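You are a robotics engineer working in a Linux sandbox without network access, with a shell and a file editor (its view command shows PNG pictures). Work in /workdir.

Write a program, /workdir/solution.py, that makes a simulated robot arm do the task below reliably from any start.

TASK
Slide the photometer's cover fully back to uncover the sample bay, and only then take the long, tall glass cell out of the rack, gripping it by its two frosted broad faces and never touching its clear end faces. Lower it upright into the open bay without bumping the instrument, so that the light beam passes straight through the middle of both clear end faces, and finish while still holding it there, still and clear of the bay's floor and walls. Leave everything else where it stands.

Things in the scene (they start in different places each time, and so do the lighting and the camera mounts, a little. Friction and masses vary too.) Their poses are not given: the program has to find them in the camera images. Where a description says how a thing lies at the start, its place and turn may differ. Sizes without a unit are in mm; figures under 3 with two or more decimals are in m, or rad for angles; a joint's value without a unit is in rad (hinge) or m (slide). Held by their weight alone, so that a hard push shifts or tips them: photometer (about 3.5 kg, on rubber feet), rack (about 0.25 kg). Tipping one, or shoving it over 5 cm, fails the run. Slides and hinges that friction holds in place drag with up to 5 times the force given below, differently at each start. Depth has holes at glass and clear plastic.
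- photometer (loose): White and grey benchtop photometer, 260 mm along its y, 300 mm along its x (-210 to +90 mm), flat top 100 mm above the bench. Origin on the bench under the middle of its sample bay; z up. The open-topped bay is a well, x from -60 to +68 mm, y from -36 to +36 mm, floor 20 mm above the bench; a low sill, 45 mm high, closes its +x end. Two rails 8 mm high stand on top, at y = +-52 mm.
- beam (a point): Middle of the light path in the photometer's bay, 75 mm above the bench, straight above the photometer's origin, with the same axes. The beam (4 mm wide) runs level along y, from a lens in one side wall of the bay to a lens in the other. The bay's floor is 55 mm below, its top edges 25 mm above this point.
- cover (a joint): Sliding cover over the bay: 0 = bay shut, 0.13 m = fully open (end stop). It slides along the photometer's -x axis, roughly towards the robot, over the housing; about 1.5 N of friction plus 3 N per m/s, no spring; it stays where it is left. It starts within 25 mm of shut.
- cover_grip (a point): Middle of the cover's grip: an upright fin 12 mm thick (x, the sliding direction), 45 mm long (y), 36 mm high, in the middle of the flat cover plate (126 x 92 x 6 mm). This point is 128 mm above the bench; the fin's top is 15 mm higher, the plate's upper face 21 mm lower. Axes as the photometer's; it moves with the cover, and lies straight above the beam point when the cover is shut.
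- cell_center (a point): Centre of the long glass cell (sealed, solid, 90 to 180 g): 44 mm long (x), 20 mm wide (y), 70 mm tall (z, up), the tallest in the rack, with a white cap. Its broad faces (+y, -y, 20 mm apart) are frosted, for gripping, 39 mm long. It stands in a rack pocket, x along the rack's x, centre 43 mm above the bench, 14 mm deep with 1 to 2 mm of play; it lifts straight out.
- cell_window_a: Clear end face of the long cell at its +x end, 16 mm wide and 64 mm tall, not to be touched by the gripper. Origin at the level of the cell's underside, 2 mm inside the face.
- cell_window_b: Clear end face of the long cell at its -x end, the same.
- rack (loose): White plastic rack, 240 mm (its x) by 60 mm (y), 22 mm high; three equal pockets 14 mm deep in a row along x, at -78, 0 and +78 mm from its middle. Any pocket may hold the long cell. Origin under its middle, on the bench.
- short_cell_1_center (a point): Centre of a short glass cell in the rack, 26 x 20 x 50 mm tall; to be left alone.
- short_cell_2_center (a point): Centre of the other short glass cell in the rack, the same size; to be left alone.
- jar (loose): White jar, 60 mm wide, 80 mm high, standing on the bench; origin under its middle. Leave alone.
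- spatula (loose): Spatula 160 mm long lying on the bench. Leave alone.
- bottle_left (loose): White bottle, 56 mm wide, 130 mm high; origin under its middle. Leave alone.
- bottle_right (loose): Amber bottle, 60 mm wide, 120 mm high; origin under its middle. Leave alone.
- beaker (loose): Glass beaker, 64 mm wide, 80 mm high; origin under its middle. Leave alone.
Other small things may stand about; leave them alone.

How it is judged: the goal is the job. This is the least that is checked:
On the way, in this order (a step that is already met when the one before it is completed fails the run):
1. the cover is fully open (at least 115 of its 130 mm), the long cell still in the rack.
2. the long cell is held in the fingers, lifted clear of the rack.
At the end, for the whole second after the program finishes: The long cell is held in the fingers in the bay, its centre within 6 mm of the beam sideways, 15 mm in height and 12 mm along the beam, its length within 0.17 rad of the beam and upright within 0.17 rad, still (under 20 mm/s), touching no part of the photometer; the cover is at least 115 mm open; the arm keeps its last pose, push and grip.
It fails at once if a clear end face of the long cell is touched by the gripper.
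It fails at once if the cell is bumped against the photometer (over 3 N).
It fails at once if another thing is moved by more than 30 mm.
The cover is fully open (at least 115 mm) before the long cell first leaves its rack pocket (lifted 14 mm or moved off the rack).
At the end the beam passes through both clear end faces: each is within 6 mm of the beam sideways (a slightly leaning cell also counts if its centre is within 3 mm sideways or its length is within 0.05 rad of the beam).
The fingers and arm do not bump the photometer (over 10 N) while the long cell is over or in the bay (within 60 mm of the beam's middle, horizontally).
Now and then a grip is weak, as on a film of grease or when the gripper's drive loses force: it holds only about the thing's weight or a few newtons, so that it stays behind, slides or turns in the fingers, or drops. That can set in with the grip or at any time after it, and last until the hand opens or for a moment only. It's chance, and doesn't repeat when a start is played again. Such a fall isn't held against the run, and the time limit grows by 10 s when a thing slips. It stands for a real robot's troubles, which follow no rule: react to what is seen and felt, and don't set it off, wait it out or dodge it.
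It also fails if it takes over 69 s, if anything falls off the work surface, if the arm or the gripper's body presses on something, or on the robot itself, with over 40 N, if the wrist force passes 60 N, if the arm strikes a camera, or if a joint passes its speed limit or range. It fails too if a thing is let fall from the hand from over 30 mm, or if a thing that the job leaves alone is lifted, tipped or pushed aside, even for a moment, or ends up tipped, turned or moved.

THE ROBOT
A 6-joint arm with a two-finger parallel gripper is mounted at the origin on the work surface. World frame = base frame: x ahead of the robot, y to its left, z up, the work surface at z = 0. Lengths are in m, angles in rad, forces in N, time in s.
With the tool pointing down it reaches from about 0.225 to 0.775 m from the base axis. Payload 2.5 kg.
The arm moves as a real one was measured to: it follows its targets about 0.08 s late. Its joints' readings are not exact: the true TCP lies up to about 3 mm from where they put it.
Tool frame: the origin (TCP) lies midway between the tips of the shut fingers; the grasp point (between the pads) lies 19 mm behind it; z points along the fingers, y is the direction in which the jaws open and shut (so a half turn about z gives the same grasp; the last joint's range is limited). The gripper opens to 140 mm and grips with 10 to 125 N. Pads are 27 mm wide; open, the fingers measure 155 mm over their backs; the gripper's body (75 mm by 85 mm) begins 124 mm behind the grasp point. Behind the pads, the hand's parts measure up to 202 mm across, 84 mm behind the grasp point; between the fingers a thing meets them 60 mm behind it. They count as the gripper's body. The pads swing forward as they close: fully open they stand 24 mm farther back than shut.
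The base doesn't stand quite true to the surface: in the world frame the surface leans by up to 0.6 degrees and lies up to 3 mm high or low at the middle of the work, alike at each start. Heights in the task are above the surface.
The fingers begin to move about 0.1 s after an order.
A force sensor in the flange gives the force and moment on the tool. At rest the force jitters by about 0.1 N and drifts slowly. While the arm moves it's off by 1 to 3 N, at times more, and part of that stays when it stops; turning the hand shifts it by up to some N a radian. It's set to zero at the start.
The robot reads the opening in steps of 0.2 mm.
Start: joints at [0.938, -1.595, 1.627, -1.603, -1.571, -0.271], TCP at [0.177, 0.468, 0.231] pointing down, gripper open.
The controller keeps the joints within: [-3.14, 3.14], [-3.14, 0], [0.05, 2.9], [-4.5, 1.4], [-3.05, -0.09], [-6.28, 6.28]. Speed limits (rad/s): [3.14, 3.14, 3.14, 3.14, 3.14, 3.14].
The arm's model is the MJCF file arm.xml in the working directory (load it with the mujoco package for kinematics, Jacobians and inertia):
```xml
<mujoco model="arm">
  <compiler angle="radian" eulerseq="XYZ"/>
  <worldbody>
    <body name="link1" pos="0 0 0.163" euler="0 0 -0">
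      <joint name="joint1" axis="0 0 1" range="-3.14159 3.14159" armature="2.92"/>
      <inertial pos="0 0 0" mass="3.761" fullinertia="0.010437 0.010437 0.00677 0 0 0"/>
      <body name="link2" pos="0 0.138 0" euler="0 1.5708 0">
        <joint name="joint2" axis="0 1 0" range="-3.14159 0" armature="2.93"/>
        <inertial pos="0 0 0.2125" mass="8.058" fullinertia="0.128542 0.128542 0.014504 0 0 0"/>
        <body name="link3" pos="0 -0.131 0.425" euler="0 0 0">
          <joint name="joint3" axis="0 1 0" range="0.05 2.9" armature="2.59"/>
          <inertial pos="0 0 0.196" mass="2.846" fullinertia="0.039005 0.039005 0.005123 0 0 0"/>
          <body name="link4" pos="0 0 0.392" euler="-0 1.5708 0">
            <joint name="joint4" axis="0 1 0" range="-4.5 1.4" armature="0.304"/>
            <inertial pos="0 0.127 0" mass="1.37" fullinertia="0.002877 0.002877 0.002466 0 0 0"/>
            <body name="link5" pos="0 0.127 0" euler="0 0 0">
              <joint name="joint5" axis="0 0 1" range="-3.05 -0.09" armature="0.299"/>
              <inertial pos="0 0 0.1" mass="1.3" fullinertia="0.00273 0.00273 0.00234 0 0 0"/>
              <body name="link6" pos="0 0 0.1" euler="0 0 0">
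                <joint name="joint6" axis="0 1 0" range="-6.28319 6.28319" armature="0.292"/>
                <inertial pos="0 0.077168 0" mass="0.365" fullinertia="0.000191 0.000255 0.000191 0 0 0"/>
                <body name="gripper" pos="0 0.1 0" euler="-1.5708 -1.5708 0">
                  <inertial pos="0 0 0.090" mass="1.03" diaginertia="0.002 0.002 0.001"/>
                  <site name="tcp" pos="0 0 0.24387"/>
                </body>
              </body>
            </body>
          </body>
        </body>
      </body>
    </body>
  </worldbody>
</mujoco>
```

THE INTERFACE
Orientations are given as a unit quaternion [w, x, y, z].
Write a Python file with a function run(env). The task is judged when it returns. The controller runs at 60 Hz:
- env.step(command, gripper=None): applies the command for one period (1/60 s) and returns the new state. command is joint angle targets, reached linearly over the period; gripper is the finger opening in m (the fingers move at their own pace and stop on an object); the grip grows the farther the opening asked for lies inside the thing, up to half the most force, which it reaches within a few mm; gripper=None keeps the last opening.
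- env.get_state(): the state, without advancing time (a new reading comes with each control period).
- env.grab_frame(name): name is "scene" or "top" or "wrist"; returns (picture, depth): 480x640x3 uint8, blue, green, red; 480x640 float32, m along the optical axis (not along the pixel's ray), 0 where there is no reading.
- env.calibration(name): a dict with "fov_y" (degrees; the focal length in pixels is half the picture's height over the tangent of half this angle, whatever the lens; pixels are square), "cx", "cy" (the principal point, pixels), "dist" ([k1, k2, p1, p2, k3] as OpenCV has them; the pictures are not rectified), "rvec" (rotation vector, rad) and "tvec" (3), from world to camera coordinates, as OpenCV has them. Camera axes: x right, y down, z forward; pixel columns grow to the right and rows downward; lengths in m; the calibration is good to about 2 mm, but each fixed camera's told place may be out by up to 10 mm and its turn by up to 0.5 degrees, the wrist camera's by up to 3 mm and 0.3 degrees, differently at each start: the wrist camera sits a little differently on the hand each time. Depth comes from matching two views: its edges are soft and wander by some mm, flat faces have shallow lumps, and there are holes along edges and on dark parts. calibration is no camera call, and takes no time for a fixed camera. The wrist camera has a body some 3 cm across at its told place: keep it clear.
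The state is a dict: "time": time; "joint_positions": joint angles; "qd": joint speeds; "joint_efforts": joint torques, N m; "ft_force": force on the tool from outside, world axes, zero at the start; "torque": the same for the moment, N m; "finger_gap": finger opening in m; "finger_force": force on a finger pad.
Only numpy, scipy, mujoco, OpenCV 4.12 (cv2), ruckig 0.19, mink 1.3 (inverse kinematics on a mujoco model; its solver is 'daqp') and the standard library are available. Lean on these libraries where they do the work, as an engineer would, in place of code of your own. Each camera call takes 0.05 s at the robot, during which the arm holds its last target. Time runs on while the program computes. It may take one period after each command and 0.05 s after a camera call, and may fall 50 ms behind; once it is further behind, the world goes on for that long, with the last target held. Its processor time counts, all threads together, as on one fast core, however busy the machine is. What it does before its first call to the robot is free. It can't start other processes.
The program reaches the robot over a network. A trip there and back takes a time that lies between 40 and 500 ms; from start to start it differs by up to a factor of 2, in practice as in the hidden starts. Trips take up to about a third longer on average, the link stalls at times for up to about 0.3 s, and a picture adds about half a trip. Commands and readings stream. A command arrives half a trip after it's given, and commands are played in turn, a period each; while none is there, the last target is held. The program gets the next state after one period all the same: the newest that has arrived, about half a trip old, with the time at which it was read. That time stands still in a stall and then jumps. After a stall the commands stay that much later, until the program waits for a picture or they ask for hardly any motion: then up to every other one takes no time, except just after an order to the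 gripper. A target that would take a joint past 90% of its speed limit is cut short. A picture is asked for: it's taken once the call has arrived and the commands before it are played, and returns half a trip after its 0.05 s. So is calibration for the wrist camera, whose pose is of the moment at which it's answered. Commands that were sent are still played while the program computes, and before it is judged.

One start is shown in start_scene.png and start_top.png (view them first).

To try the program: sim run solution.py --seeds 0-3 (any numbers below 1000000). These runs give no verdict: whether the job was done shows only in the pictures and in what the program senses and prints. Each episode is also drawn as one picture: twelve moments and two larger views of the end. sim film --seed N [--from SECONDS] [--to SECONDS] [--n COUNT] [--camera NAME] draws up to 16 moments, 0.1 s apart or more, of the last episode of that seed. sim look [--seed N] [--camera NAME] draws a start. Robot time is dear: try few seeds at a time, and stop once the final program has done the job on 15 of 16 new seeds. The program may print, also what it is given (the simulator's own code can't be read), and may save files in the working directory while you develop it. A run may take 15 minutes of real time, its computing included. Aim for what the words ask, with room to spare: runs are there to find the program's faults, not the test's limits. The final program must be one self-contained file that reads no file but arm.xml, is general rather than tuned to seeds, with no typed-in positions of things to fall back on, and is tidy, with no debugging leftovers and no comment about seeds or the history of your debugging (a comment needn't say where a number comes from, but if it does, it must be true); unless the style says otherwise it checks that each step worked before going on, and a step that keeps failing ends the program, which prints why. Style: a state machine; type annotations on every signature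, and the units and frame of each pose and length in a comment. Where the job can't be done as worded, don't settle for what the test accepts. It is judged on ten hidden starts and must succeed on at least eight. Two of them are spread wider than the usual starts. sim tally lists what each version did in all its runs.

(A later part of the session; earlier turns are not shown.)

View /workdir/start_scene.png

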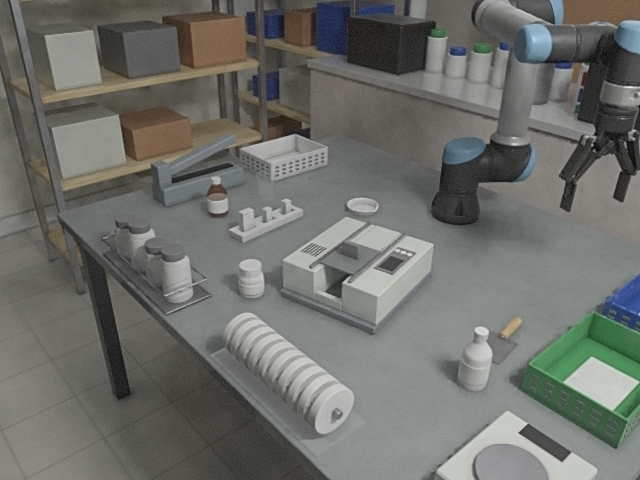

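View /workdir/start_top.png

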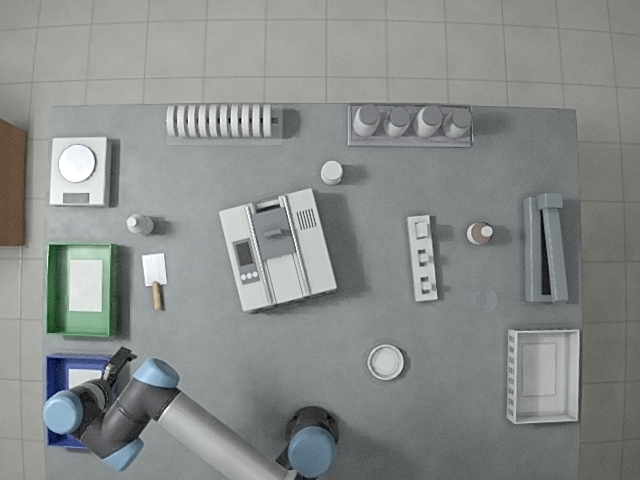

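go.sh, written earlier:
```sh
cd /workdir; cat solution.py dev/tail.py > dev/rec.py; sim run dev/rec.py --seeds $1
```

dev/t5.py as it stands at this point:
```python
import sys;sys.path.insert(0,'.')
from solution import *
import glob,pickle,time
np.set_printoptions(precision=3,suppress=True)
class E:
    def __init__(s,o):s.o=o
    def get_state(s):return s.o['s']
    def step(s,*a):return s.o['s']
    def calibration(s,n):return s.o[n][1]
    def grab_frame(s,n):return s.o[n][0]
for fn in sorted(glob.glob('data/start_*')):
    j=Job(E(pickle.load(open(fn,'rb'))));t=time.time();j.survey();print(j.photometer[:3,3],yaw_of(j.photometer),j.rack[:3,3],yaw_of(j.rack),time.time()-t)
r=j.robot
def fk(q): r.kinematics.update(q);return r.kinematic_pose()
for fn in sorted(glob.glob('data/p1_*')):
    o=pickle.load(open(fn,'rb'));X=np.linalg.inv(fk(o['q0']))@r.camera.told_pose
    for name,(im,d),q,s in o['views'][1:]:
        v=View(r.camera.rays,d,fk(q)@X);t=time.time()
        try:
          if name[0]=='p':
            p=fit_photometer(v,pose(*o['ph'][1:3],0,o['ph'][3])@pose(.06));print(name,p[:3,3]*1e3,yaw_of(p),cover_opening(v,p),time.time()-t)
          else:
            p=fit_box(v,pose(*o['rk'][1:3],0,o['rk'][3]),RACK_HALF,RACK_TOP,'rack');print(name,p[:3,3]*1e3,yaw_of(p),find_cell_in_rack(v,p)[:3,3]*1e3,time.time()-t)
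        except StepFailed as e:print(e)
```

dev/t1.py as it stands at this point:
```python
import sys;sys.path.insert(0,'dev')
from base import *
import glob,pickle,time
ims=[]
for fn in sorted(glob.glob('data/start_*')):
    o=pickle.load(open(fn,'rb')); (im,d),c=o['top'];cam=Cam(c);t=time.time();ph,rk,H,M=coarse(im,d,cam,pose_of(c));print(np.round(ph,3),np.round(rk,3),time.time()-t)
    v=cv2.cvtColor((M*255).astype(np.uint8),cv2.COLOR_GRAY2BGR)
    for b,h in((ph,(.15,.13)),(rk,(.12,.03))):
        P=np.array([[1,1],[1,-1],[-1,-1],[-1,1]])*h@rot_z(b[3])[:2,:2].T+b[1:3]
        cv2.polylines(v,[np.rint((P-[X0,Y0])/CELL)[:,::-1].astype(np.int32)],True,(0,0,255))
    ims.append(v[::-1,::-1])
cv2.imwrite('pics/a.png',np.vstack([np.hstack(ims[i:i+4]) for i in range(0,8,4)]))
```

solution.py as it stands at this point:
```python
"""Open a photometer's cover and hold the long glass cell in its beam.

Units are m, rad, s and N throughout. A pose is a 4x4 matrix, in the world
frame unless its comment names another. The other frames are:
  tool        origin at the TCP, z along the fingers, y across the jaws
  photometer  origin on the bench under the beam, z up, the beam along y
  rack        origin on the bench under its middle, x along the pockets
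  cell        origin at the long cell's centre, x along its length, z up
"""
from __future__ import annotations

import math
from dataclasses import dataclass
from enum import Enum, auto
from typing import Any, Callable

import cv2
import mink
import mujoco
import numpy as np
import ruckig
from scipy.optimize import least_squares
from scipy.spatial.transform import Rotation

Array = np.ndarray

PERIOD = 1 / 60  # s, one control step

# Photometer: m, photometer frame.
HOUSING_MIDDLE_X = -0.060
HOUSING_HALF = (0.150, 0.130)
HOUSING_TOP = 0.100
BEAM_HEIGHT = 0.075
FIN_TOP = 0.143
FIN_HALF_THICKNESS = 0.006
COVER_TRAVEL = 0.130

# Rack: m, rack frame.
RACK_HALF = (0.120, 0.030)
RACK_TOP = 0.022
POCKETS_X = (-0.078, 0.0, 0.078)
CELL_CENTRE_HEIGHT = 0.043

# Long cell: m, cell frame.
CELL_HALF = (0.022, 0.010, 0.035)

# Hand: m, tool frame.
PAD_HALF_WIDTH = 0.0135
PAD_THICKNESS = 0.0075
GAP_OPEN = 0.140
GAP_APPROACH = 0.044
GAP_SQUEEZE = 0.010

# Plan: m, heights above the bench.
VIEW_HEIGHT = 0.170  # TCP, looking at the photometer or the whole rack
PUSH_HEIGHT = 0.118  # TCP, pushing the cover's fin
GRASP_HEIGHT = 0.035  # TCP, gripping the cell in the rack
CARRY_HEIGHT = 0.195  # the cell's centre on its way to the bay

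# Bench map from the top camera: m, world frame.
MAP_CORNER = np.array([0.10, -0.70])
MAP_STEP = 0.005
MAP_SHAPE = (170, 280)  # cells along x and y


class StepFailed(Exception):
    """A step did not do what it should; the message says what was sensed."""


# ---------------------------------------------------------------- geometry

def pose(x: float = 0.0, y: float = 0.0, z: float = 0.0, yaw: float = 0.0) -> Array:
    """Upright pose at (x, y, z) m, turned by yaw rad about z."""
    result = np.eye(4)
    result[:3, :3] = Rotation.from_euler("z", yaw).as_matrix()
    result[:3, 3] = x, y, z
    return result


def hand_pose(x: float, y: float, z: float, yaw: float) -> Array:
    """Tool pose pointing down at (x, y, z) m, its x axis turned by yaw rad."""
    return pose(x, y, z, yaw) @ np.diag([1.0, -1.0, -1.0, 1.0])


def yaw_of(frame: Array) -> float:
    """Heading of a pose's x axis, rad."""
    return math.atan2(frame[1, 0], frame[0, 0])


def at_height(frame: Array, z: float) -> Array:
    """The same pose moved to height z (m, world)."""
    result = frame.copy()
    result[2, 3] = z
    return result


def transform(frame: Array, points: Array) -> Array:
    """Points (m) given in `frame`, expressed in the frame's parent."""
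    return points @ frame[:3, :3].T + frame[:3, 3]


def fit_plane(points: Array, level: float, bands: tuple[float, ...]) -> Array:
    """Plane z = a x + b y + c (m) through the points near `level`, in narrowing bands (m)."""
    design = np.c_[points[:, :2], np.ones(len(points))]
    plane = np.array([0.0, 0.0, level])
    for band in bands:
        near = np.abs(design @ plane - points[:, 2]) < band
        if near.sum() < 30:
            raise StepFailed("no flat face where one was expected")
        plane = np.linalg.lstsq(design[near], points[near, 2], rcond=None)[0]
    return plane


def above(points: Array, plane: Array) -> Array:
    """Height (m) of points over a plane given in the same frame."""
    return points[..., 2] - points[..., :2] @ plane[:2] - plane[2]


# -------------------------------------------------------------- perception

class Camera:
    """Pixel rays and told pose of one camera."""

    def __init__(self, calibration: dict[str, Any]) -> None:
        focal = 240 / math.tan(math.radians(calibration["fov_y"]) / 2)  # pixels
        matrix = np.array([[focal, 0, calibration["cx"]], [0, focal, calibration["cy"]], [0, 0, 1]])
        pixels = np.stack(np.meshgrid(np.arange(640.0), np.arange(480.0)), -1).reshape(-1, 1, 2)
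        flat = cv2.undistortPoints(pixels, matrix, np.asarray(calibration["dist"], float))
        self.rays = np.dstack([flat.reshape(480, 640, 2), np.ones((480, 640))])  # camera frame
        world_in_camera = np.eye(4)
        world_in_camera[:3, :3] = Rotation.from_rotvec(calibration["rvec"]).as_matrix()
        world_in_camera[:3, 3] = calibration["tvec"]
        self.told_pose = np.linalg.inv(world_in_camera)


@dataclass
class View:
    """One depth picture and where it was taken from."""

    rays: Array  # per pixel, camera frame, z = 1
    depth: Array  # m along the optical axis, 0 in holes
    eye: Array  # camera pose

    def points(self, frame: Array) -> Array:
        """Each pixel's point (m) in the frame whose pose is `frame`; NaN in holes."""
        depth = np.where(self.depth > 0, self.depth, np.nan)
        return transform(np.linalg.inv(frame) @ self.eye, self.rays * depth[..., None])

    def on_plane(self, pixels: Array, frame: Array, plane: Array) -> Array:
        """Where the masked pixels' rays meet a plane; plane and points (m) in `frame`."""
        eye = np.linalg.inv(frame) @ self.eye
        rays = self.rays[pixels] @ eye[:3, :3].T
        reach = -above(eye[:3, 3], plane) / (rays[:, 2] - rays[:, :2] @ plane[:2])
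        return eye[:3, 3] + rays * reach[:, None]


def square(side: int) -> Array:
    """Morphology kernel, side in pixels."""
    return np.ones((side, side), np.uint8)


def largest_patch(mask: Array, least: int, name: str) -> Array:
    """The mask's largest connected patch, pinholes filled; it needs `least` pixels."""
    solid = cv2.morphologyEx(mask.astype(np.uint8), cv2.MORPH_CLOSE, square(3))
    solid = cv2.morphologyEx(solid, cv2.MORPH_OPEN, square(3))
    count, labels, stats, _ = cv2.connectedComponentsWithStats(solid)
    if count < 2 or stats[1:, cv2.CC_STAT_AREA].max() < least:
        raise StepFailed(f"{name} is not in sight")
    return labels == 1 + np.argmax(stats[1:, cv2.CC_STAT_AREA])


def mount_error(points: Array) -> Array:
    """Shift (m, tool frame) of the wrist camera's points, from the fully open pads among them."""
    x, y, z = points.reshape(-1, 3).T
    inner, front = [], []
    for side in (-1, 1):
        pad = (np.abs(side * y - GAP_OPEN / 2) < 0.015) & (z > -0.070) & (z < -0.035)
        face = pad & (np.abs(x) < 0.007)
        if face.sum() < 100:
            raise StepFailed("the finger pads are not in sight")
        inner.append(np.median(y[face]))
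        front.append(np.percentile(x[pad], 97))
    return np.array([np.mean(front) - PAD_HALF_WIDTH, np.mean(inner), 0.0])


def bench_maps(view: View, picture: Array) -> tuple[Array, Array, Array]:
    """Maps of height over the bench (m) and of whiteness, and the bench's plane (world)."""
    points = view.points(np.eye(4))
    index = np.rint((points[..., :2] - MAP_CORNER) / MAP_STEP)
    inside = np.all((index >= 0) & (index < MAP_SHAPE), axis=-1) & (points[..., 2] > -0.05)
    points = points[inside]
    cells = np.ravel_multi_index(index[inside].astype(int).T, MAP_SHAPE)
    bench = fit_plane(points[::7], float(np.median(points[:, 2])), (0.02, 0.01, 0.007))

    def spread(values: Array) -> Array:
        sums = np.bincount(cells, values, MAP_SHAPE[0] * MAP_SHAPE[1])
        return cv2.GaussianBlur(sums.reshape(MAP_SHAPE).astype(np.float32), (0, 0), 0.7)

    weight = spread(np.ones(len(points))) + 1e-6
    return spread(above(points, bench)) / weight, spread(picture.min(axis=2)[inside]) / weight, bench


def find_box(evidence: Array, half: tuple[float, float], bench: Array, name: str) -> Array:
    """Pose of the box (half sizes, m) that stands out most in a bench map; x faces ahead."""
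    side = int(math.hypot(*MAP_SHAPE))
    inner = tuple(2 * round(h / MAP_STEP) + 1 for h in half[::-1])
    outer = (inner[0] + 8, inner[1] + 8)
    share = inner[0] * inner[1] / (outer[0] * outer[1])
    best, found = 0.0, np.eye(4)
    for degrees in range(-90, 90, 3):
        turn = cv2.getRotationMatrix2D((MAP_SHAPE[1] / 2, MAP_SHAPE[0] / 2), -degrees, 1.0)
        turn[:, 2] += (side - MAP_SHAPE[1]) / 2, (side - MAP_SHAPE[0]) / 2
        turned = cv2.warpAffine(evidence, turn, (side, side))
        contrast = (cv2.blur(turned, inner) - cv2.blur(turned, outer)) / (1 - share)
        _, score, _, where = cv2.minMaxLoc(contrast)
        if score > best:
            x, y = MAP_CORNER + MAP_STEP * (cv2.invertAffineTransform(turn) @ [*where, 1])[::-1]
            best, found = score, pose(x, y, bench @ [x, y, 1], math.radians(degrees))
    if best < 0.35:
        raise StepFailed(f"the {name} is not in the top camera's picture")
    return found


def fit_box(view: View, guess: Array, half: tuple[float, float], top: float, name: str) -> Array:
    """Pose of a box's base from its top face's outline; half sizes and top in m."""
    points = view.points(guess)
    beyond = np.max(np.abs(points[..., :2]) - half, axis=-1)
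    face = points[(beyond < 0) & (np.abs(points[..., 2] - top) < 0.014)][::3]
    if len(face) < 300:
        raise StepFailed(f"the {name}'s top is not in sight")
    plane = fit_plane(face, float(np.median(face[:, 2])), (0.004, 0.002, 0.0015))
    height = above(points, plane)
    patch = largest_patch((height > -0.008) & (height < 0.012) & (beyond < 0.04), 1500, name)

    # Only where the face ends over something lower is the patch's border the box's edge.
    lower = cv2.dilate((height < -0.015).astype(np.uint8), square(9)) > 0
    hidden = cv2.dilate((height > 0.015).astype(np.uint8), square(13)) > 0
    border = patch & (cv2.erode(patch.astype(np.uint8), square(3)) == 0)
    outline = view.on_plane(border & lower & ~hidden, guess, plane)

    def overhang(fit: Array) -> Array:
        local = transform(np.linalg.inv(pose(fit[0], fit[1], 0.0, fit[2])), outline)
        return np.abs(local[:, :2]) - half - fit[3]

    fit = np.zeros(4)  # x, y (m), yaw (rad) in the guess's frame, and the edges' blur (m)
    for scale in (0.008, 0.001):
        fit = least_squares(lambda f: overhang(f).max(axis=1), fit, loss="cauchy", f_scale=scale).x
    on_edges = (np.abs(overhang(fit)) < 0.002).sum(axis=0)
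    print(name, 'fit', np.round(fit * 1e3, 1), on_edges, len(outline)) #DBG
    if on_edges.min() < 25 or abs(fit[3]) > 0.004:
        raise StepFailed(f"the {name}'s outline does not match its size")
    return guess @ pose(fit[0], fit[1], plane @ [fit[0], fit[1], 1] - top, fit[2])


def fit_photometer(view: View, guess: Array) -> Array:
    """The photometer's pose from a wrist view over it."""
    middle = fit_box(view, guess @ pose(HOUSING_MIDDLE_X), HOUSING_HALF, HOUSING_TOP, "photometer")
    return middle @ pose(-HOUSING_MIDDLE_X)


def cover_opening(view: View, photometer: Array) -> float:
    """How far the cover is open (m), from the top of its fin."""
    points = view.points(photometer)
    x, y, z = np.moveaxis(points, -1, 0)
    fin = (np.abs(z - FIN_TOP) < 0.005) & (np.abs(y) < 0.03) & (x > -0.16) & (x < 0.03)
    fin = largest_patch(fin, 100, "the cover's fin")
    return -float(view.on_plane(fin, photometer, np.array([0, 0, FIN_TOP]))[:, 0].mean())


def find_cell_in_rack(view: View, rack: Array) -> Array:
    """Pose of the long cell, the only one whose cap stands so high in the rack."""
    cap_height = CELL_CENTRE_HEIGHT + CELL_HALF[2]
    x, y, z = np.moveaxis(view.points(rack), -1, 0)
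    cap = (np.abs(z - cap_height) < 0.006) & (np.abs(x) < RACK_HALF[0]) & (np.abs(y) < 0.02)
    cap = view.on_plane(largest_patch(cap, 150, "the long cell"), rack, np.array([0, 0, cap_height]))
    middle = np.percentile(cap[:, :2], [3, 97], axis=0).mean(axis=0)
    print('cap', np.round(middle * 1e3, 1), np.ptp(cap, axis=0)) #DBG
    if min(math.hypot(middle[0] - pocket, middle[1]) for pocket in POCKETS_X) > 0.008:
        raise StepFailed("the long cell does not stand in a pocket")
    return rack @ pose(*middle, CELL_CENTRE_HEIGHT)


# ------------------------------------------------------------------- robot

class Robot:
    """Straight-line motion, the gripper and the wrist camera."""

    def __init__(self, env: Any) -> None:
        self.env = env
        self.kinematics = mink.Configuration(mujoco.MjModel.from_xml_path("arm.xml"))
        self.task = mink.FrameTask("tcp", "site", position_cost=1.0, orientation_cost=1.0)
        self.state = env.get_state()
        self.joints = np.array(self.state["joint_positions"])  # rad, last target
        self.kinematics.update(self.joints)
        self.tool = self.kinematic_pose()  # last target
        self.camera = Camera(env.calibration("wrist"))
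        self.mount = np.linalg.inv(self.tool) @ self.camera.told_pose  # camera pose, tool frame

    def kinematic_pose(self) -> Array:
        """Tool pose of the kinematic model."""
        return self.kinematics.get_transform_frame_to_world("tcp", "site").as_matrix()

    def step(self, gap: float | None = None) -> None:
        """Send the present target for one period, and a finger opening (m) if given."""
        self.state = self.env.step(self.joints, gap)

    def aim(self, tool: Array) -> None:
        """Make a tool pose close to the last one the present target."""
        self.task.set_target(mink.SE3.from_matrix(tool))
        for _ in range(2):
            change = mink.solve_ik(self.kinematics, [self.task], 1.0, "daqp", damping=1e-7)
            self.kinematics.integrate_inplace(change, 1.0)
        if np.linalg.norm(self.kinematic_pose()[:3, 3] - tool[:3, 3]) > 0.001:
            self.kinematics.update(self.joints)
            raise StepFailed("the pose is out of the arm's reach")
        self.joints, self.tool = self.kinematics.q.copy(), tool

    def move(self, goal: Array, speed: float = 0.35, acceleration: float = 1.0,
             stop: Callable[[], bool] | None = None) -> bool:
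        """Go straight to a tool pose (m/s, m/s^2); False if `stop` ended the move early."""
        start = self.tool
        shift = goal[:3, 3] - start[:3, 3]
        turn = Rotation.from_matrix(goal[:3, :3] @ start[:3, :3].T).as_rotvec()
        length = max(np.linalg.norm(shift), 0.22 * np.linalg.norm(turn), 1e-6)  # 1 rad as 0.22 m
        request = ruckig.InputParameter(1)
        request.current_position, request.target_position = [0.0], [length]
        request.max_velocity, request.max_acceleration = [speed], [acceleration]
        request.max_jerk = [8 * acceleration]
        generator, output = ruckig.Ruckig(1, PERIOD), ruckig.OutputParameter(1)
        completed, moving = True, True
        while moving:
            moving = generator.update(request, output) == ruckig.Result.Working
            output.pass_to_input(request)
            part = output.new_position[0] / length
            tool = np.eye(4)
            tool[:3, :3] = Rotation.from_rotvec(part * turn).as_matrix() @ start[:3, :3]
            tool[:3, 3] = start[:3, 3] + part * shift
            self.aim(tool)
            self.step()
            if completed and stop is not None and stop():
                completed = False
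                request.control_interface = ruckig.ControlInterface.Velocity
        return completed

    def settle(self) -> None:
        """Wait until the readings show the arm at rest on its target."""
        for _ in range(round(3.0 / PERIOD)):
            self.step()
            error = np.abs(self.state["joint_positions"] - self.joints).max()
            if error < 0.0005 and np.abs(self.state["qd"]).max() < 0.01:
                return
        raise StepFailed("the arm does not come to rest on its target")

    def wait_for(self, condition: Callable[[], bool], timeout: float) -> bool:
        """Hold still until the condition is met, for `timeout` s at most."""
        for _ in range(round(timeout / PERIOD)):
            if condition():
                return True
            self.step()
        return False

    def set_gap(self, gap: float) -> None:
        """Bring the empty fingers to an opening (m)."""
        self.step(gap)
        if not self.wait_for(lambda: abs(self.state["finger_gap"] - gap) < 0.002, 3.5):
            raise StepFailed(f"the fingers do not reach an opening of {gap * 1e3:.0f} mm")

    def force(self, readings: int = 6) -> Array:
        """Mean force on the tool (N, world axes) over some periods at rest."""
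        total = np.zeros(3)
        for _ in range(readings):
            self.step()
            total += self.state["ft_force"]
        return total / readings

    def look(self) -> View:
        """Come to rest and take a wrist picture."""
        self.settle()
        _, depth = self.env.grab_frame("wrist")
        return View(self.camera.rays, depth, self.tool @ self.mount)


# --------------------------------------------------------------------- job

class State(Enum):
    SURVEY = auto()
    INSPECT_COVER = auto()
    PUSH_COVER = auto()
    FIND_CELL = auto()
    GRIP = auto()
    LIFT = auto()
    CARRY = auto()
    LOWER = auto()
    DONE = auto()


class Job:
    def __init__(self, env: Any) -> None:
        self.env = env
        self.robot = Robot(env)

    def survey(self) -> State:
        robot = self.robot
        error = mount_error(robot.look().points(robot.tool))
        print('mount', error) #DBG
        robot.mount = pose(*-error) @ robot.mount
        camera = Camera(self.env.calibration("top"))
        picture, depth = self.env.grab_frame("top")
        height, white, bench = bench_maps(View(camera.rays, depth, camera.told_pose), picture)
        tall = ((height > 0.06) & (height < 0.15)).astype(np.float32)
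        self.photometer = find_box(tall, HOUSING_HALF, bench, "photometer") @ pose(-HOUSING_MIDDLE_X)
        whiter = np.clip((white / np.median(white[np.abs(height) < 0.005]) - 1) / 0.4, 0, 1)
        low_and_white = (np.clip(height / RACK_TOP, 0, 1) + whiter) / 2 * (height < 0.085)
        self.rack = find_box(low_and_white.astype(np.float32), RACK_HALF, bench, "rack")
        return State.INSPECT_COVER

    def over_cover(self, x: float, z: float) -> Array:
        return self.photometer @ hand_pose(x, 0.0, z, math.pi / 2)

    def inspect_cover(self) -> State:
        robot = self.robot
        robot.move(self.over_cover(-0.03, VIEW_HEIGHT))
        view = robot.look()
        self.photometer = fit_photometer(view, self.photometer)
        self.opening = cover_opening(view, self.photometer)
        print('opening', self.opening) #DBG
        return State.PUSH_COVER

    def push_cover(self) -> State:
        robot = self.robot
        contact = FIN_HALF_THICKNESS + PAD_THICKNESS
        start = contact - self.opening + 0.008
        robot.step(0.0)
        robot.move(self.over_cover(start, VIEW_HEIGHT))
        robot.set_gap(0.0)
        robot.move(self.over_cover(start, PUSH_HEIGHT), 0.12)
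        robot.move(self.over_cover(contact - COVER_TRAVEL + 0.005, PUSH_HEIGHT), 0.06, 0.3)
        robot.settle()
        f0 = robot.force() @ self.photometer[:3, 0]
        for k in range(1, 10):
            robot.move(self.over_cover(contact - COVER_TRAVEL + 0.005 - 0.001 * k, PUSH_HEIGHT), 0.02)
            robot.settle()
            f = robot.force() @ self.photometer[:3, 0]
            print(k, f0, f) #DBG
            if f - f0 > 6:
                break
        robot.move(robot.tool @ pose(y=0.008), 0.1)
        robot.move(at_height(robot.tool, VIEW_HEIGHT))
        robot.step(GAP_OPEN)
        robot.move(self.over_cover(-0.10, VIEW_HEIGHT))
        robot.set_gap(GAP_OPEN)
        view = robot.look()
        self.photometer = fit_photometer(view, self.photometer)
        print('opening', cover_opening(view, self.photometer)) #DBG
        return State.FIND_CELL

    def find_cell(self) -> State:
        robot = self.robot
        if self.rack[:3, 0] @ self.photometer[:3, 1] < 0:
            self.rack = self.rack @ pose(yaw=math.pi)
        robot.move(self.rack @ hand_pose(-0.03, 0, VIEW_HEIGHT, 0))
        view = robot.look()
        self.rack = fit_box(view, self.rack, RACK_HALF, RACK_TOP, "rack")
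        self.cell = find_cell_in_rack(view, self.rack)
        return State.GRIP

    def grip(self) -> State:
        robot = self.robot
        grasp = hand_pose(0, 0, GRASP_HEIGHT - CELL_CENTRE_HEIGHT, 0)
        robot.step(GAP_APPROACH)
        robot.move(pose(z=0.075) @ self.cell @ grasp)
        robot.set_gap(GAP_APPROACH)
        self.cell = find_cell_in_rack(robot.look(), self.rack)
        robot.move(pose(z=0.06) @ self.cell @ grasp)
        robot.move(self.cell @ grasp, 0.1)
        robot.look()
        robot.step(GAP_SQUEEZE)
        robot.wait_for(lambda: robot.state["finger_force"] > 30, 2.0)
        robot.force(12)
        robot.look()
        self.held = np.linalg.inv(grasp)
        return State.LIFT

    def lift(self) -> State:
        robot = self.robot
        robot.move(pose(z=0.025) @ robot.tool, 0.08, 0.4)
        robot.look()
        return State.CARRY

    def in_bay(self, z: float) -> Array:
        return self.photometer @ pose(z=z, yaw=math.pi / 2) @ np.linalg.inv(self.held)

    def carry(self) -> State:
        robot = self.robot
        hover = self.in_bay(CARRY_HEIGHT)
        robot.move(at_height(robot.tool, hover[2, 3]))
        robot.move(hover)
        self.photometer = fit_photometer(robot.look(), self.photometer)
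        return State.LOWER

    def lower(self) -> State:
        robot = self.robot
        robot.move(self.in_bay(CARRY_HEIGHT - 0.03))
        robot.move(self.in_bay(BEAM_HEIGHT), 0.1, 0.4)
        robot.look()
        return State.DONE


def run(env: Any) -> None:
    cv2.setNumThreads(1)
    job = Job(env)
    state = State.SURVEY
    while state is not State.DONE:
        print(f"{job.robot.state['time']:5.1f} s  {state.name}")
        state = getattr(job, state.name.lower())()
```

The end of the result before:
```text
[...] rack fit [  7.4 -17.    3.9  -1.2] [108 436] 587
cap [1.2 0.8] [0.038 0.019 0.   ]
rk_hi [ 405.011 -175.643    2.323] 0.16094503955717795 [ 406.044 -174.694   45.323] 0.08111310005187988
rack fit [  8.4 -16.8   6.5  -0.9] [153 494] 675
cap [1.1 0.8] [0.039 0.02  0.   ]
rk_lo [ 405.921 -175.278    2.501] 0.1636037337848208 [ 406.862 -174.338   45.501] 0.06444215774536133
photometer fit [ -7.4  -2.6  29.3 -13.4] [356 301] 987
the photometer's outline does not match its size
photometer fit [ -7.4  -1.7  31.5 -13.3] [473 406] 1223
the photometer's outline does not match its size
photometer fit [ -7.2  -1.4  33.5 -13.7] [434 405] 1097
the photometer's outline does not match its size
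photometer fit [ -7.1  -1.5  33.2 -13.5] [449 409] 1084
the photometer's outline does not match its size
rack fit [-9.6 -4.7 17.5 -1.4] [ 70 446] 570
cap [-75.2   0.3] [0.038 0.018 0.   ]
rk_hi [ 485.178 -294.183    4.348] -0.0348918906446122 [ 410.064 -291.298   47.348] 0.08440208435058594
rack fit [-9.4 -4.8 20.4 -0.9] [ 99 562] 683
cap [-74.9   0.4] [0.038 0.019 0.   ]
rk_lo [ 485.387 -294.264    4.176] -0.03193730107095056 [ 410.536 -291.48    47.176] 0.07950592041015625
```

```bash
cd /workdir; cat > dev/t6.py <<'E'
exec(open('dev/t5.py').read().split("for fn in sorted")[0])
import solution
j=Job(E(pickle.load(open(glob.glob('data/start_*')[0],'rb'))));r=j.robot
def fk(q): r.kinematics.update(q);return r.kinematic_pose()
def ortho(im,eye,frame,z,cw,xr=(-.23,.11),yr=(-.15,.15),s=3000):
    x,y=np.meshgrid(np.arange(*xr,1/s),np.arange(*yr,1/s)[::-1]);P=transform(np.linalg.inv(eye)@frame,np.stack([x,y,x*0+z],-1))
    f=240/math.tan(math.radians(cw['fov_y'])/2);n=P[...,:2]/P[...,2:];n=n*(1+cw['dist'][0]*(n**2).sum(-1,keepdims=True))
    o=cv2.remap(im,(n[...,0]*f+cw['cx']).astype(np.float32),(n[...,1]*f+cw['cy']).astype(np.float32),cv2.INTER_CUBIC)
    return o
if __name__=='__main__':
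  ims=[]
  for fn in sorted(glob.glob('data/p1_*')):
    o=pickle.load(open(fn,'rb'));X=np.linalg.inv(fk(o['q0']))@r.camera.told_pose
    name,(im,d),q,s=o['views'][2]
    v=View(r.camera.rays,d,fk(q)@X)
    for half in((.1365,.1165),(.138,.118)):
        p=fit_box(v,pose(*o['ph'][1:3],0,o['ph'][3]),half,.1,'p')@pose(.06)
    print(cover_opening(v,p))
    O=ortho(im,v.eye,p,.1,o['cw'])
    for x in(-.198,-.06,0,.068,.078):cv2.line(O,(int((x+.23)*3000),0),(int((x+.23)*3000),900),(0,0,255))
    for y in(-.118,-.052,-.036,0,.036,.052,.118):cv2.line(O,(0,int((y+.15)*3000)),(1020,int((y+.15)*3000)),(0,0,255))
    ims.append(O)
  cv2.imwrite('pics/a.png',np.hstack(ims))
E
python dev/t6.py
```

View /workdir/pics/a.png

```text
p fit [  1.6 -13.2  15.5   0.2] [461 398] 1166
p fit [  1.6 -13.2  15.5  -1.3] [461 398] 1166
0.011741233363032145
p fit [-7.3 -1.7 31.6  0.1] [474 409] 1225
p fit [-7.3 -1.7 31.5 -1.3] [473 407] 1223
0.002812683363661075
```

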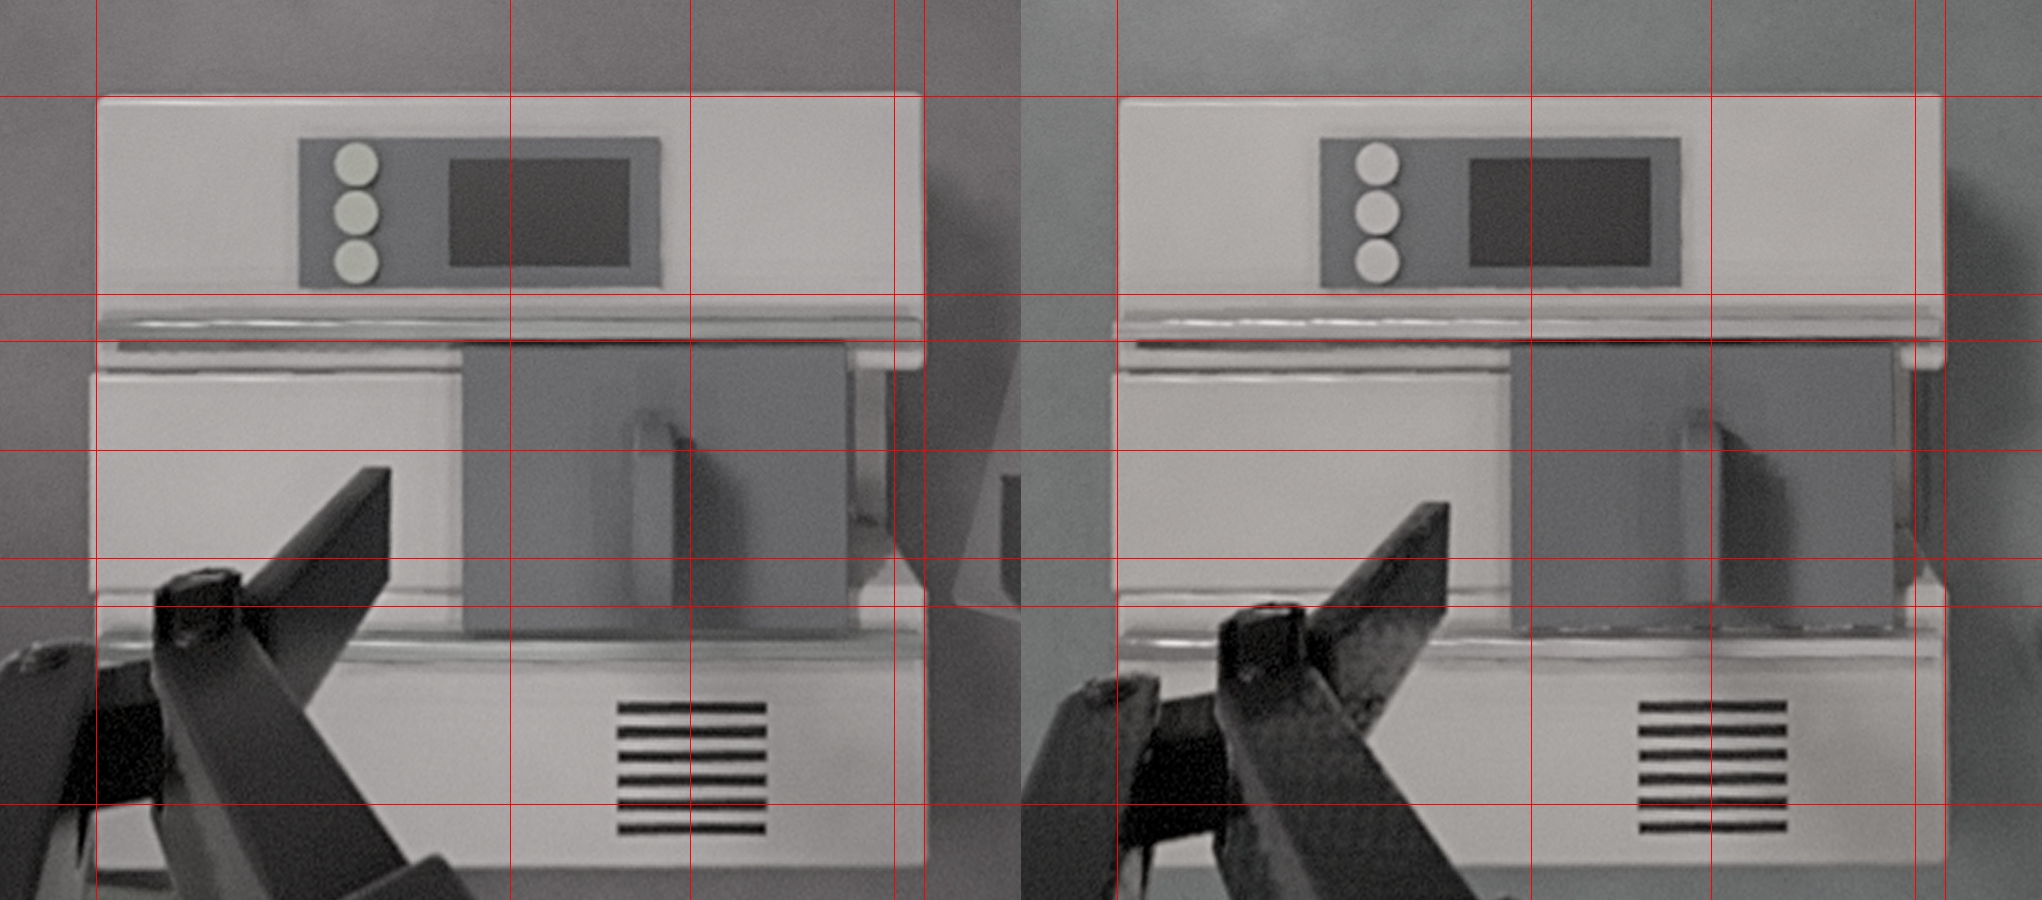

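```bash
cd /workdir; sed -i 's/^HOUSING_HALF = .*/HOUSING_HALF = (0.138, 0.128)  # of the flat top, which is smaller than the foot/' solution.py; OMP_NUM_THREADS=1 python dev/t5.py | grep -v mount | head -32;  bash dev/go.sh 0-1
```

```text
[0.597 0.258 0.007] -0.26179938779914946 [ 0.422 -0.335  0.008] -0.41887902047863906 1.633803367614746
[ 0.633  0.093 -0.002] 0.05235987755982989 [ 0.455 -0.268  0.002] -0.5759586531581288 0.863915205001831
[ 0.671  0.161 -0.006] 0.26179938779914946 [ 0.397 -0.165 -0.005] 0.15707963267948966 0.23166799545288086
[ 0.604  0.09  -0.002] -0.26179938779914946 [ 0.492 -0.291 -0.001] -0.05235987755982989 0.3709075450897217
[ 0.599  0.304 -0.008] -0.26179938779914946 [ 0.396 -0.15  -0.006] -0.1047197551196598 1.1408095359802246
[ 0.606  0.316 -0.008] -0.1047197551196598 [ 0.553 -0.291 -0.007] 0.05235987755982989 0.2891366481781006
[ 0.489  0.207 -0.005] -0.1047197551196598 [ 0.474 -0.173 -0.002] -0.1047197551196598 0.2891218662261963
[0.646 0.11  0.002] -0.15707963267948966 [ 0.499 -0.124  0.003] 0.26179938779914946 0.4907193183898926
photometer fit [  2.  -23.6  14.4  -1.8] [332 500] 986
ph_hi [680.781 139.138   1.682] 0.27621256545720463 0.011729061441707983 0.07613372802734375
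photometer fit [  1.8 -22.9  16.2  -1.6] [451 564] 1166
ph_lo [680.374 139.861   1.715] 0.2779821904206635 0.01183958252105925 0.07289576530456543
photometer fit [  2.1 -22.9  18.4  -1.4] [420 430] 1002
ph_closed [680.648 139.994   1.644] 0.28022286623317433 0.01407785238680135 0.07410001754760742
photometer fit [  1.9 -22.9  18.7  -1.5] [435 492] 1004
ph_50 [680.435 139.991   1.712] 0.28050502840715374 0.011744197049193755 0.07617545127868652
rack fit [  7.4 -17.    3.9  -1.2] [108 436] 587
cap [1.2 0.8] [0.038 0.019 0.   ]
rk_hi [ 405.011 -175.643    2.323] 0.16094503955717795 [ 406.044 -174.694   45.323] 0.06183671951293945
rack fit [  8.4 -16.8   6.5  -0.9] [153 494] 675
cap [1.1 0.8] [0.039 0.02  0.   ]
rk_lo [ 405.921 -175.278    2.501] 0.1636037337848208 [ 406.862 -174.338   45.501] 0.06425809860229492
photometer fit [ -6.9 -11.8  32.3  -2.1] [346 491] 983
ph_hi [597.43   79.223   3.132] -0.28185356946571477 0.0029414884529549647 0.2035813331604004
photometer fit [ -6.9 -11.3  33.   -1.7] [459 585] 1223
ph_lo [597.618  79.746   2.971] -0.2811305678538092 0.0029654308511664943 0.07801938056945801
photometer fit [ -6.7 -11.4  34.8  -1.7] [431 482] 1097
ph_closed [597.793  79.694   2.888] -0.27931674685032215 0.0034555150898674314 0.08204102516174316
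photometer fit [ -6.7 -11.2  33.7  -1.8] [445 524] 1084
ph_50 [597.814  79.841   2.953] -0.2804442767504276 0.0028647502893872244 0.08044075965881348
rack fit [-9.6 -4.7 17.5 -1.4] [ 70 446] 570
cap [-75.2   0.3] [0.038 0.018 0.   ]
seed 0: ran (11.56 s, 0.8 s of it while the program computed)
  peaks (forces smoothed over 0.04 s; joint_speed as a share of its limit): {'wrist_N': 9.24, 'joint_speed': 0.26}
  printed:
      0.0 s  SURVEY
    mount [-0.00228086  0.00157628  0.        ]
      0.4 s  INSPECT_COVER
    photometer fit [ -4.8  -7.6 -20.   -1.8] [464 604] 1200
    opening 0.0036575051014307264
      3.0 s  PUSH_COVER
    Traceback (most recent call last):
      File "/workdir/dev/rec.py", line 530, in run
        try: _run(r)
             ~~~~^^^
      File "/workdir/dev/rec.py", line 515, in run
        state = getattr(job, state.name.lower())()
      File "/workdir/dev/rec.py", line 438, in push_cover
        robot.settle()
        ~~~~~~~~~~~~^^
      File "/workdir/dev/rec.py", line 352, in settle
        raise StepFailed("the arm does not come to rest on its target")
    program.StepFailed: the arm does not come to rest on its target
    data/r_16007551141.pkl
seed 1: ran (11.45 s, 0.7 s of it while the program computed)
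  peaks (forces smoothed over 0.04 s; joint_speed as a share of its limit): {'wrist_N': 8.58, 'joint_speed': 0.35}
  printed:
      0.0 s  SURVEY
    mount [-0.00162368 -0.0012969   0.        ]
      0.4 s  INSPECT_COVER
    photometer fit [  4.9 -21.5  17.3  -1.6] [391 601] 1144
    opening 0.012429545491659975
      3.1 s  PUSH_COVER
    Traceback (most recent call last):
      File "/workdir/dev/rec.py", line 530, in run
        try: _run(r)
             ~~~~^^^
      File "/workdir/dev/rec.py", line 515, in run
        state = getattr(job, state.name.lower())()
      File "/workdir/dev/rec.py", line 438, in push_cover
        robot.settle()
        ~~~~~~~~~~~~^^
      File "/workdir/dev/rec.py", line 352, in settle
        raise StepFailed("the arm does not come to rest on its target")
    program.StepFailed: the arm does not come to rest on its target
    data/r_16008641799.pkl
seed 0 drawn, picture: /workdir/pics/film_12_0.png
seed 1 drawn, picture: /workdir/pics/film_12_1.png
2 run
```

```bash
cd /workdir; cat > dev/lib.py <<'E'
exec(open('dev/t6.py').read().split("if __name__")[0])
def load(fn):
    if not fn.endswith('pkl'): fn=glob.glob('data/r_*%s.pkl'%fn)[0]
    return pickle.load(open(fn,'rb'))
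def trace(o,t0,t1,every=6):
    for q,g,s in o['log'][::every]:
        if t0<=s['time']<=t1:
            a=fk(q)[:3,3];b=fk(s['joint_positions'])[:3,3];print('%.2f'%s['time'],a*1e3,(b-a)*1e3,s['ft_force'],'%.1f %.1f'%(s['finger_gap']*1e3,s['finger_force']),'%.4f'%abs(s['joint_positions']-q).max())
E
python -c "
exec(open('dev/lib.py').read())
np.set_printoptions(precision=2)
trace(load('551141'),4,10,10);trace(load('641799'),4,10,20)"
```

View /workdir/pics/film_12_0.png

```text
4.10 [613.7   78.03 169.83] [ 0.02 -0.02  3.09] [-1.52  0.54  0.03] 0.0 0.0 0.0077
4.28 [613.7   78.03 151.68] [ 0.25 -0.02 13.57] [-0.51  0.11  1.41] 0.0 0.0 0.0321
4.44 [613.7   78.03 131.73] [ 0.04 -0.   13.9 ] [-0.64 -0.19  0.09] 0.0 0.0 0.0339
4.60 [613.7   78.03 121.11] [-0.1   0.01  6.27] [-0.46  0.64 -0.58] 0.0 0.0 0.0158
4.78 [613.09  78.21 120.99] [ 0.47 -0.17 -0.14] [-0.99  0.03  0.05] 0.0 0.0 0.0018
4.93 [606.71  80.06 120.99] [ 5.25 -1.54 -0.11] [-0.03  0.83 -0.15] 0.0 0.0 0.0154
5.11 [597.14  82.83 120.99] [ 7.12 -2.08 -0.03] [ 4.93 -0.96 -5.23] -0.0 3.2 0.0192
5.27 [587.53  85.61 120.99] [ 7.69 -2.18 -0.04] [ 6.48 -1.21 -4.62] -0.0 3.1 0.0203
5.43 [577.92  88.39 120.99] [ 7.69 -2.11 -0.04] [ 6.01 -0.16 -5.12] -0.0 3.1 0.0199
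5.61 [568.32  91.17 120.99] [ 7.22 -1.9  -0.05] [ 6.06  1.43 -4.85] -0.0 3.1 0.0182
5.77 [558.71  93.95 120.99] [ 7.7  -1.96 -0.05] [ 6.65  1.17 -5.25] -0.0 3.1 0.0191
5.94 [549.11  96.73 120.99] [ 7.22 -1.75 -0.05] [ 7.36  1.7  -5.56] -0.0 3.1 0.0174
6.10 [539.5   99.52 120.99] [ 7.74 -1.88  0.  ] [ 6.8   2.87 -5.18] -0.0 3.1 0.0184
6.27 [529.9  102.3  120.99] [ 7.74 -1.81 -0.  ] [ 5.87  2.05 -5.69] -0.0 3.1 0.0180
6.43 [520.29 105.08 120.99] [ 7.78 -1.84  0.07] [ 6.11  2.21 -4.74] -0.0 3.1 0.0177
6.61 [510.69 107.86 120.99] [ 7.31 -1.63  0.07] [ 6.49  2.88 -4.96] -0.0 3.1 0.0162
6.78 [501.08 110.64 120.99] [ 7.34 -1.65  0.12] [ 6.23  2.5  -4.35] -0.0 3.1 0.0159
6.94 [492.27 113.19 120.99] [ 6.57 -1.38  0.14] [ 6.72  3.33 -3.78] -0.0 3.1 0.0138
7.11 [489.48 114.   120.99] [ 2.08 -0.08  0.24] [ 5.79  3.47 -3.43] -0.0 3.1 0.0035
7.27 [489.47 114.   120.99] [0.73 0.32 0.25] [ 6.55  3.5  -3.16] -0.0 3.1 0.0017
7.43 [489.47 114.   120.99] [0.72 0.32 0.24] [ 6.74  3.43 -2.67] -0.0 3.0 0.0017
7.61 [489.47 114.   120.99] [0.72 0.32 0.24] [ 6.74  3.49 -2.69] -0.0 3.0 0.0017
7.78 [489.47 114.   120.99] [0.72 0.32 0.24] [ 6.72  3.51 -2.69] -0.0 3.0 0.0017
7.94 [489.47 114.   120.99] [0.72 0.32 0.24] [ 6.75  3.6  -2.67] -0.0 3.0 0.0017
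8.11 [489.47 114.   120.99] [0.73 0.32 0.24] [ 6.9   3.45 -2.82] -0.0 3.0 0.0017
8.28 [489.47 114.   120.99] [0.72 0.32 0.24] [ 6.88  3.57 -2.8 ] -0.0 3.0 0.0017
8.44 [489.47 114.   120.99] [0.73 0.33 0.24] [ 6.59  3.6  -2.68] -0.0 3.0 0.0017
8.61 [489.47 114.   120.99] [0.72 0.32 0.24] [ 6.68  3.45 -2.62] -0.0 3.0 0.0017
8.78 [489.47 114.   120.99] [0.72 0.32 0.24] [ 6.99  3.47 -2.72] -0.0 3.0 0.0017
8.94 [489.47 114.   120.99] [0.72 0.32 0.24] [ 6.9   3.45 -2.73] -0.0 3.0 0.0017
9.11 [489.47 114.   120.99] [0.73 0.33 0.24] [ 6.64  3.42 -2.65] -0.0 3.0 0.0017
9.27 [489.47 114.   120.99] [0.72 0.33 0.24] [ 6.9   3.52 -2.58] -0.0 3.0 0.0017
9.44 [489.47 114.   120.99] [0.73 0.32 0.24] [ 6.62  3.52 -2.42] -0.0 3.0 0.0017
9.61 [489.47 114.   120.99] [0.72 0.32 0.24] [ 6.8   3.45 -2.66] -0.0 3.0 0.0017
9.78 [489.47 114.   120.99] [0.72 0.33 0.24] [ 6.62  3.4  -2.55] -0.0 3.0 0.0017
9.94 [489.47 114.   120.99] [0.73 0.33 0.24] [ 6.82  3.51 -2.72] -0.0 3.0 0.0017
4.11 [689.63 144.71 171.67] [ 0.05 -0.06  0.02] [ 1.91  3.66 -0.52] 0.0 0.0 0.0003
4.44 [689.63 144.71 140.53] [ 0.13  0.   15.08] [2.15 2.59 0.93] 0.0 0.0 0.0357
4.78 [689.62 144.7  119.83] [-0.22 -0.01  0.69] [ 2.3   3.12 -0.54] 0.0 0.0 0.0030
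5.11 [677.85 141.33 119.83] [ 6.84  1.95 -0.09] [2.91 3.59 0.49] 0.0 0.0 0.0263
5.44 [658.63 135.83 119.83] [ 7.63  2.32 -0.04] [ 8.28  5.26 -3.37] -0.0 3.0 0.0264
5.78 [639.4  130.32 119.83] [ 7.6   2.49 -0.03] [ 7.79  6.91 -3.38] -0.0 3.0 0.0251
6.11 [620.17 124.81 119.83] [ 7.56  2.65 -0.01] [ 7.34  8.55 -3.42] -0.0 3.0 0.0240
6.45 [600.95 119.3  119.83] [7.04 2.67 0.  ] [ 7.81  8.85 -3.3 ] -0.0 3.0 0.0215
6.78 [581.73 113.79 119.83] [7.01 2.83 0.02] [ 6.34 10.36 -2.9 ] -0.0 3.0 0.0206
7.11 [573.72 111.5  119.83] [0.74 1.14 0.09] [ 6.07 10.7  -1.98] -0.0 2.9 0.0020
7.45 [573.72 111.5  119.83] [0.32 1.02 0.09] [ 6.29 10.21 -1.65] -0.0 2.9 0.0020
7.78 [573.72 111.5  119.83] [0.32 1.03 0.09] [ 6.22 10.33 -1.58] -0.0 2.9 0.0020
8.12 [573.72 111.5  119.83] [0.32 1.03 0.09] [ 6.03 10.21 -1.42] -0.0 2.9 0.0020
8.45 [573.72 111.5  119.83] [0.32 1.03 0.09] [ 6.26 10.37 -1.63] -0.0 2.9 0.0020
8.78 [573.72 111.5  119.83] [0.32 1.03 0.09] [ 6.08 10.25 -1.71] -0.0 2.9 0.0020
9.11 [573.72 111.5  119.83] [0.32 1.04 0.09] [ 6.23 10.14 -1.52] -0.0 2.9 0.0020
9.43 [573.72 111.5  119.83] [0.32 1.04 0.09] [ 6.27 10.38 -1.54] -0.0 2.9 0.0020
9.78 [573.72 111.5  119.83] [0.32 1.04 0.09] [ 6.08 10.4  -1.41] -0.0 2.9 0.0020
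```

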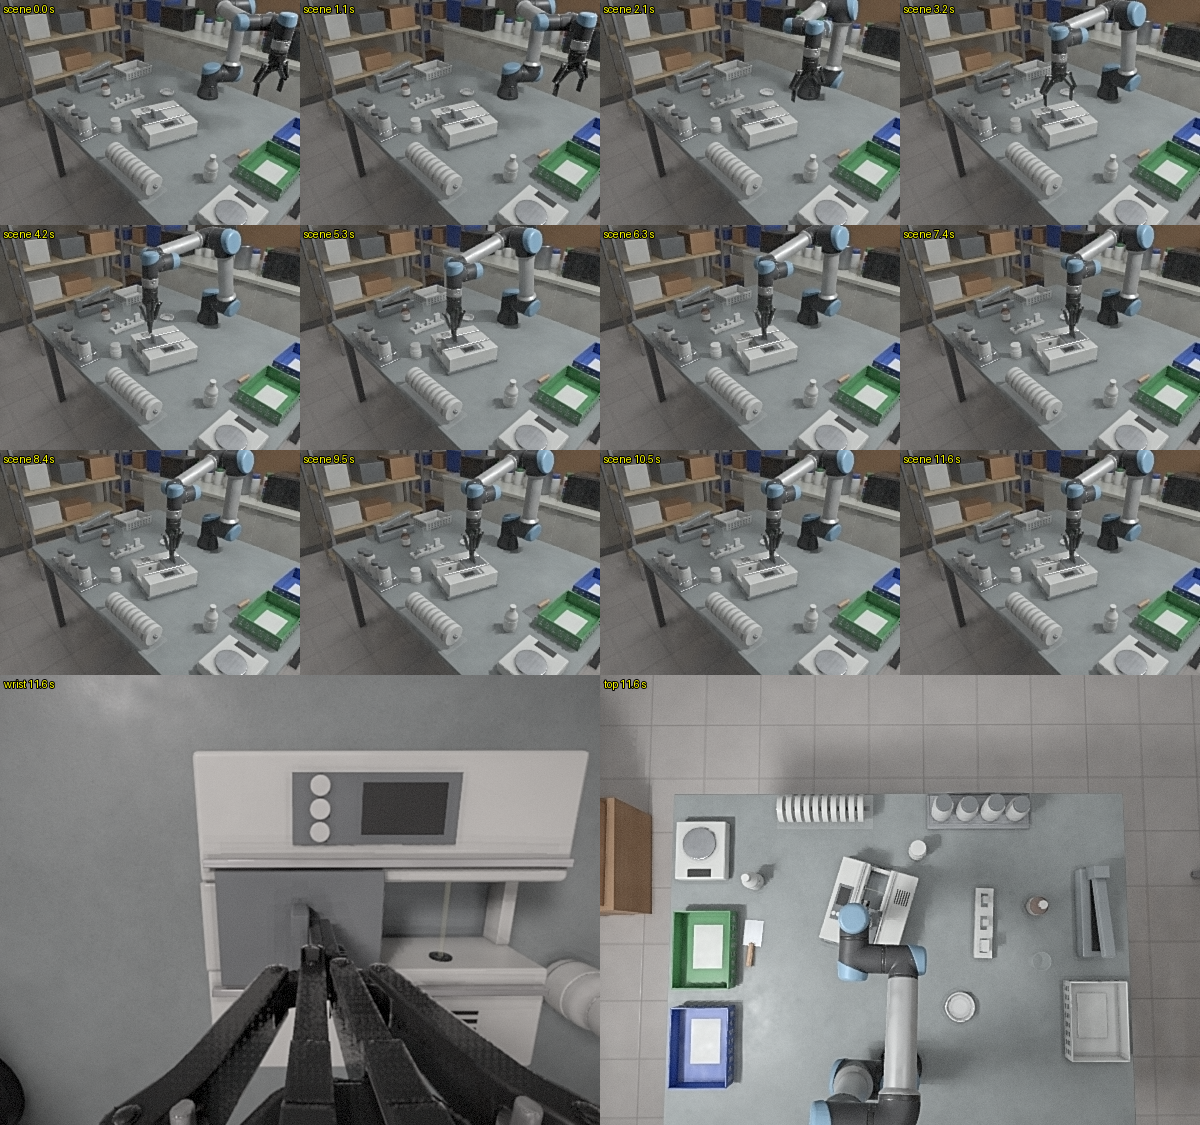

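```bash
cd /workdir; python - <<'E'
s=open('solution.py').read()
a=s.index("        robot.move(self.over_cover(contact - COVER_TRAVEL + 0.005, PUSH");b=s.index("        robot.move(robot.tool @ pose(y=0.008)")
s=s[:a]+'''        robot.move(self.over_cover(contact - COVER_TRAVEL + 0.003, PUSH_HEIGHT), 0.06, 0.3)
        robot.settle()
        along = self.photometer[:3, 0]
        drag = robot.force() @ along
        print(robot.move(self.over_cover(contact - COVER_TRAVEL - 0.004, PUSH_HEIGHT), 0.003,
                   stop=lambda: robot.state["ft_force"] @ along > drag + 4.0),
           transform(np.linalg.inv(self.photometer), robot.tool[:3, 3])[0] - contact, robot.state['time'])
'''+s[b:]
s=s.replace("error < 0.0005 and","error < 0.005 and").replace('''        _, depth = self.env.grab_frame("wrist")
        return View(self.camera.rays, depth, self.tool @ self.mount)''','''        _, depth = self.env.grab_frame("wrist")
        return View(self.camera.rays, depth, self.tool @ self.mount)''')
s=s.replace("robot.tool @ pose(y=0.008)","pose(*0.008 * along) @ robot.tool")
open('solution.py','w').write(s)
E
bash dev/go.sh 0-1
```

```text
seed 0: ran (23.37 s, 0.89 s of it while the program computed)
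  peaks (forces smoothed over 0.04 s; joint_speed as a share of its limit): {'wrist_N': 12.4, 'joint_speed': 0.25}
  printed:
      0.0 s  SURVEY
    mount [-0.00219735  0.00159197  0.        ]
      0.5 s  INSPECT_COVER
    photometer fit [-5.  -8.5 32.7 -1.7] [432 611] 1170
    opening 0.003301191202602666
      3.2 s  PUSH_COVER
    False -0.13280000000000008 9.4083
    photometer fit [-2.2  0.1  1.9 -1.9] [369 646] 1397
    opening 0.1288843360187266
     11.1 s  FIND_CELL
    rack fit [-3.7 -1.4 22.6 -0.9] [ 90 499] 628
    cap [-76.2   1.1] [0.03703815 0.01838491 0.        ]
     13.0 s  GRIP
    cap [-76.6   1.3] [0.03771951 0.01845344 0.        ]
     16.0 s  LIFT
     16.9 s  CARRY
    photometer fit [ 1.1 -1.1  0.7 -2.2] [415 440] 1149
     19.8 s  LOWER
    data/r_16095839359.pkl
seed 1: ran (22.91 s, 0.99 s of it while the program computed)
  peaks (forces smoothed over 0.04 s; joint_speed as a share of its limit): {'wrist_N': 14.76, 'joint_speed': 0.74}
  printed:
      0.0 s  SURVEY
    mount [-0.00152986 -0.00141973  0.        ]
      0.4 s  INSPECT_COVER
    photometer fit [  5.1 -21.7  17.7  -1.4] [362 595] 1133
    opening 0.012624883046563702
      3.3 s  PUSH_COVER
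    False -0.13200000000000017 9.0417
    photometer fit [-0.5  0.7 -0.1 -1.6] [382 670] 1393
    opening 0.12888253398769134
     10.7 s  FIND_CELL
    rack fit [-10.1  18.4   5.1  -0.6] [126 493] 699
    cap [ 0.2 -0.8] [0.03838715 0.01883538 0.        ]
     12.4 s  GRIP
    cap [ 1.  -0.5] [0.03838913 0.01812479 0.        ]
     15.4 s  LIFT
     16.4 s  CARRY
    photometer fit [ 0.2 -1.4 -1.9 -1.7] [413 430] 1139
     19.2 s  LOWER
    data/r_16094604197.pkl
seed 0 drawn, picture: /workdir/pics/film_14_0.png
seed 1 drawn, picture: /workdir/pics/film_14_1.png
2 run
```

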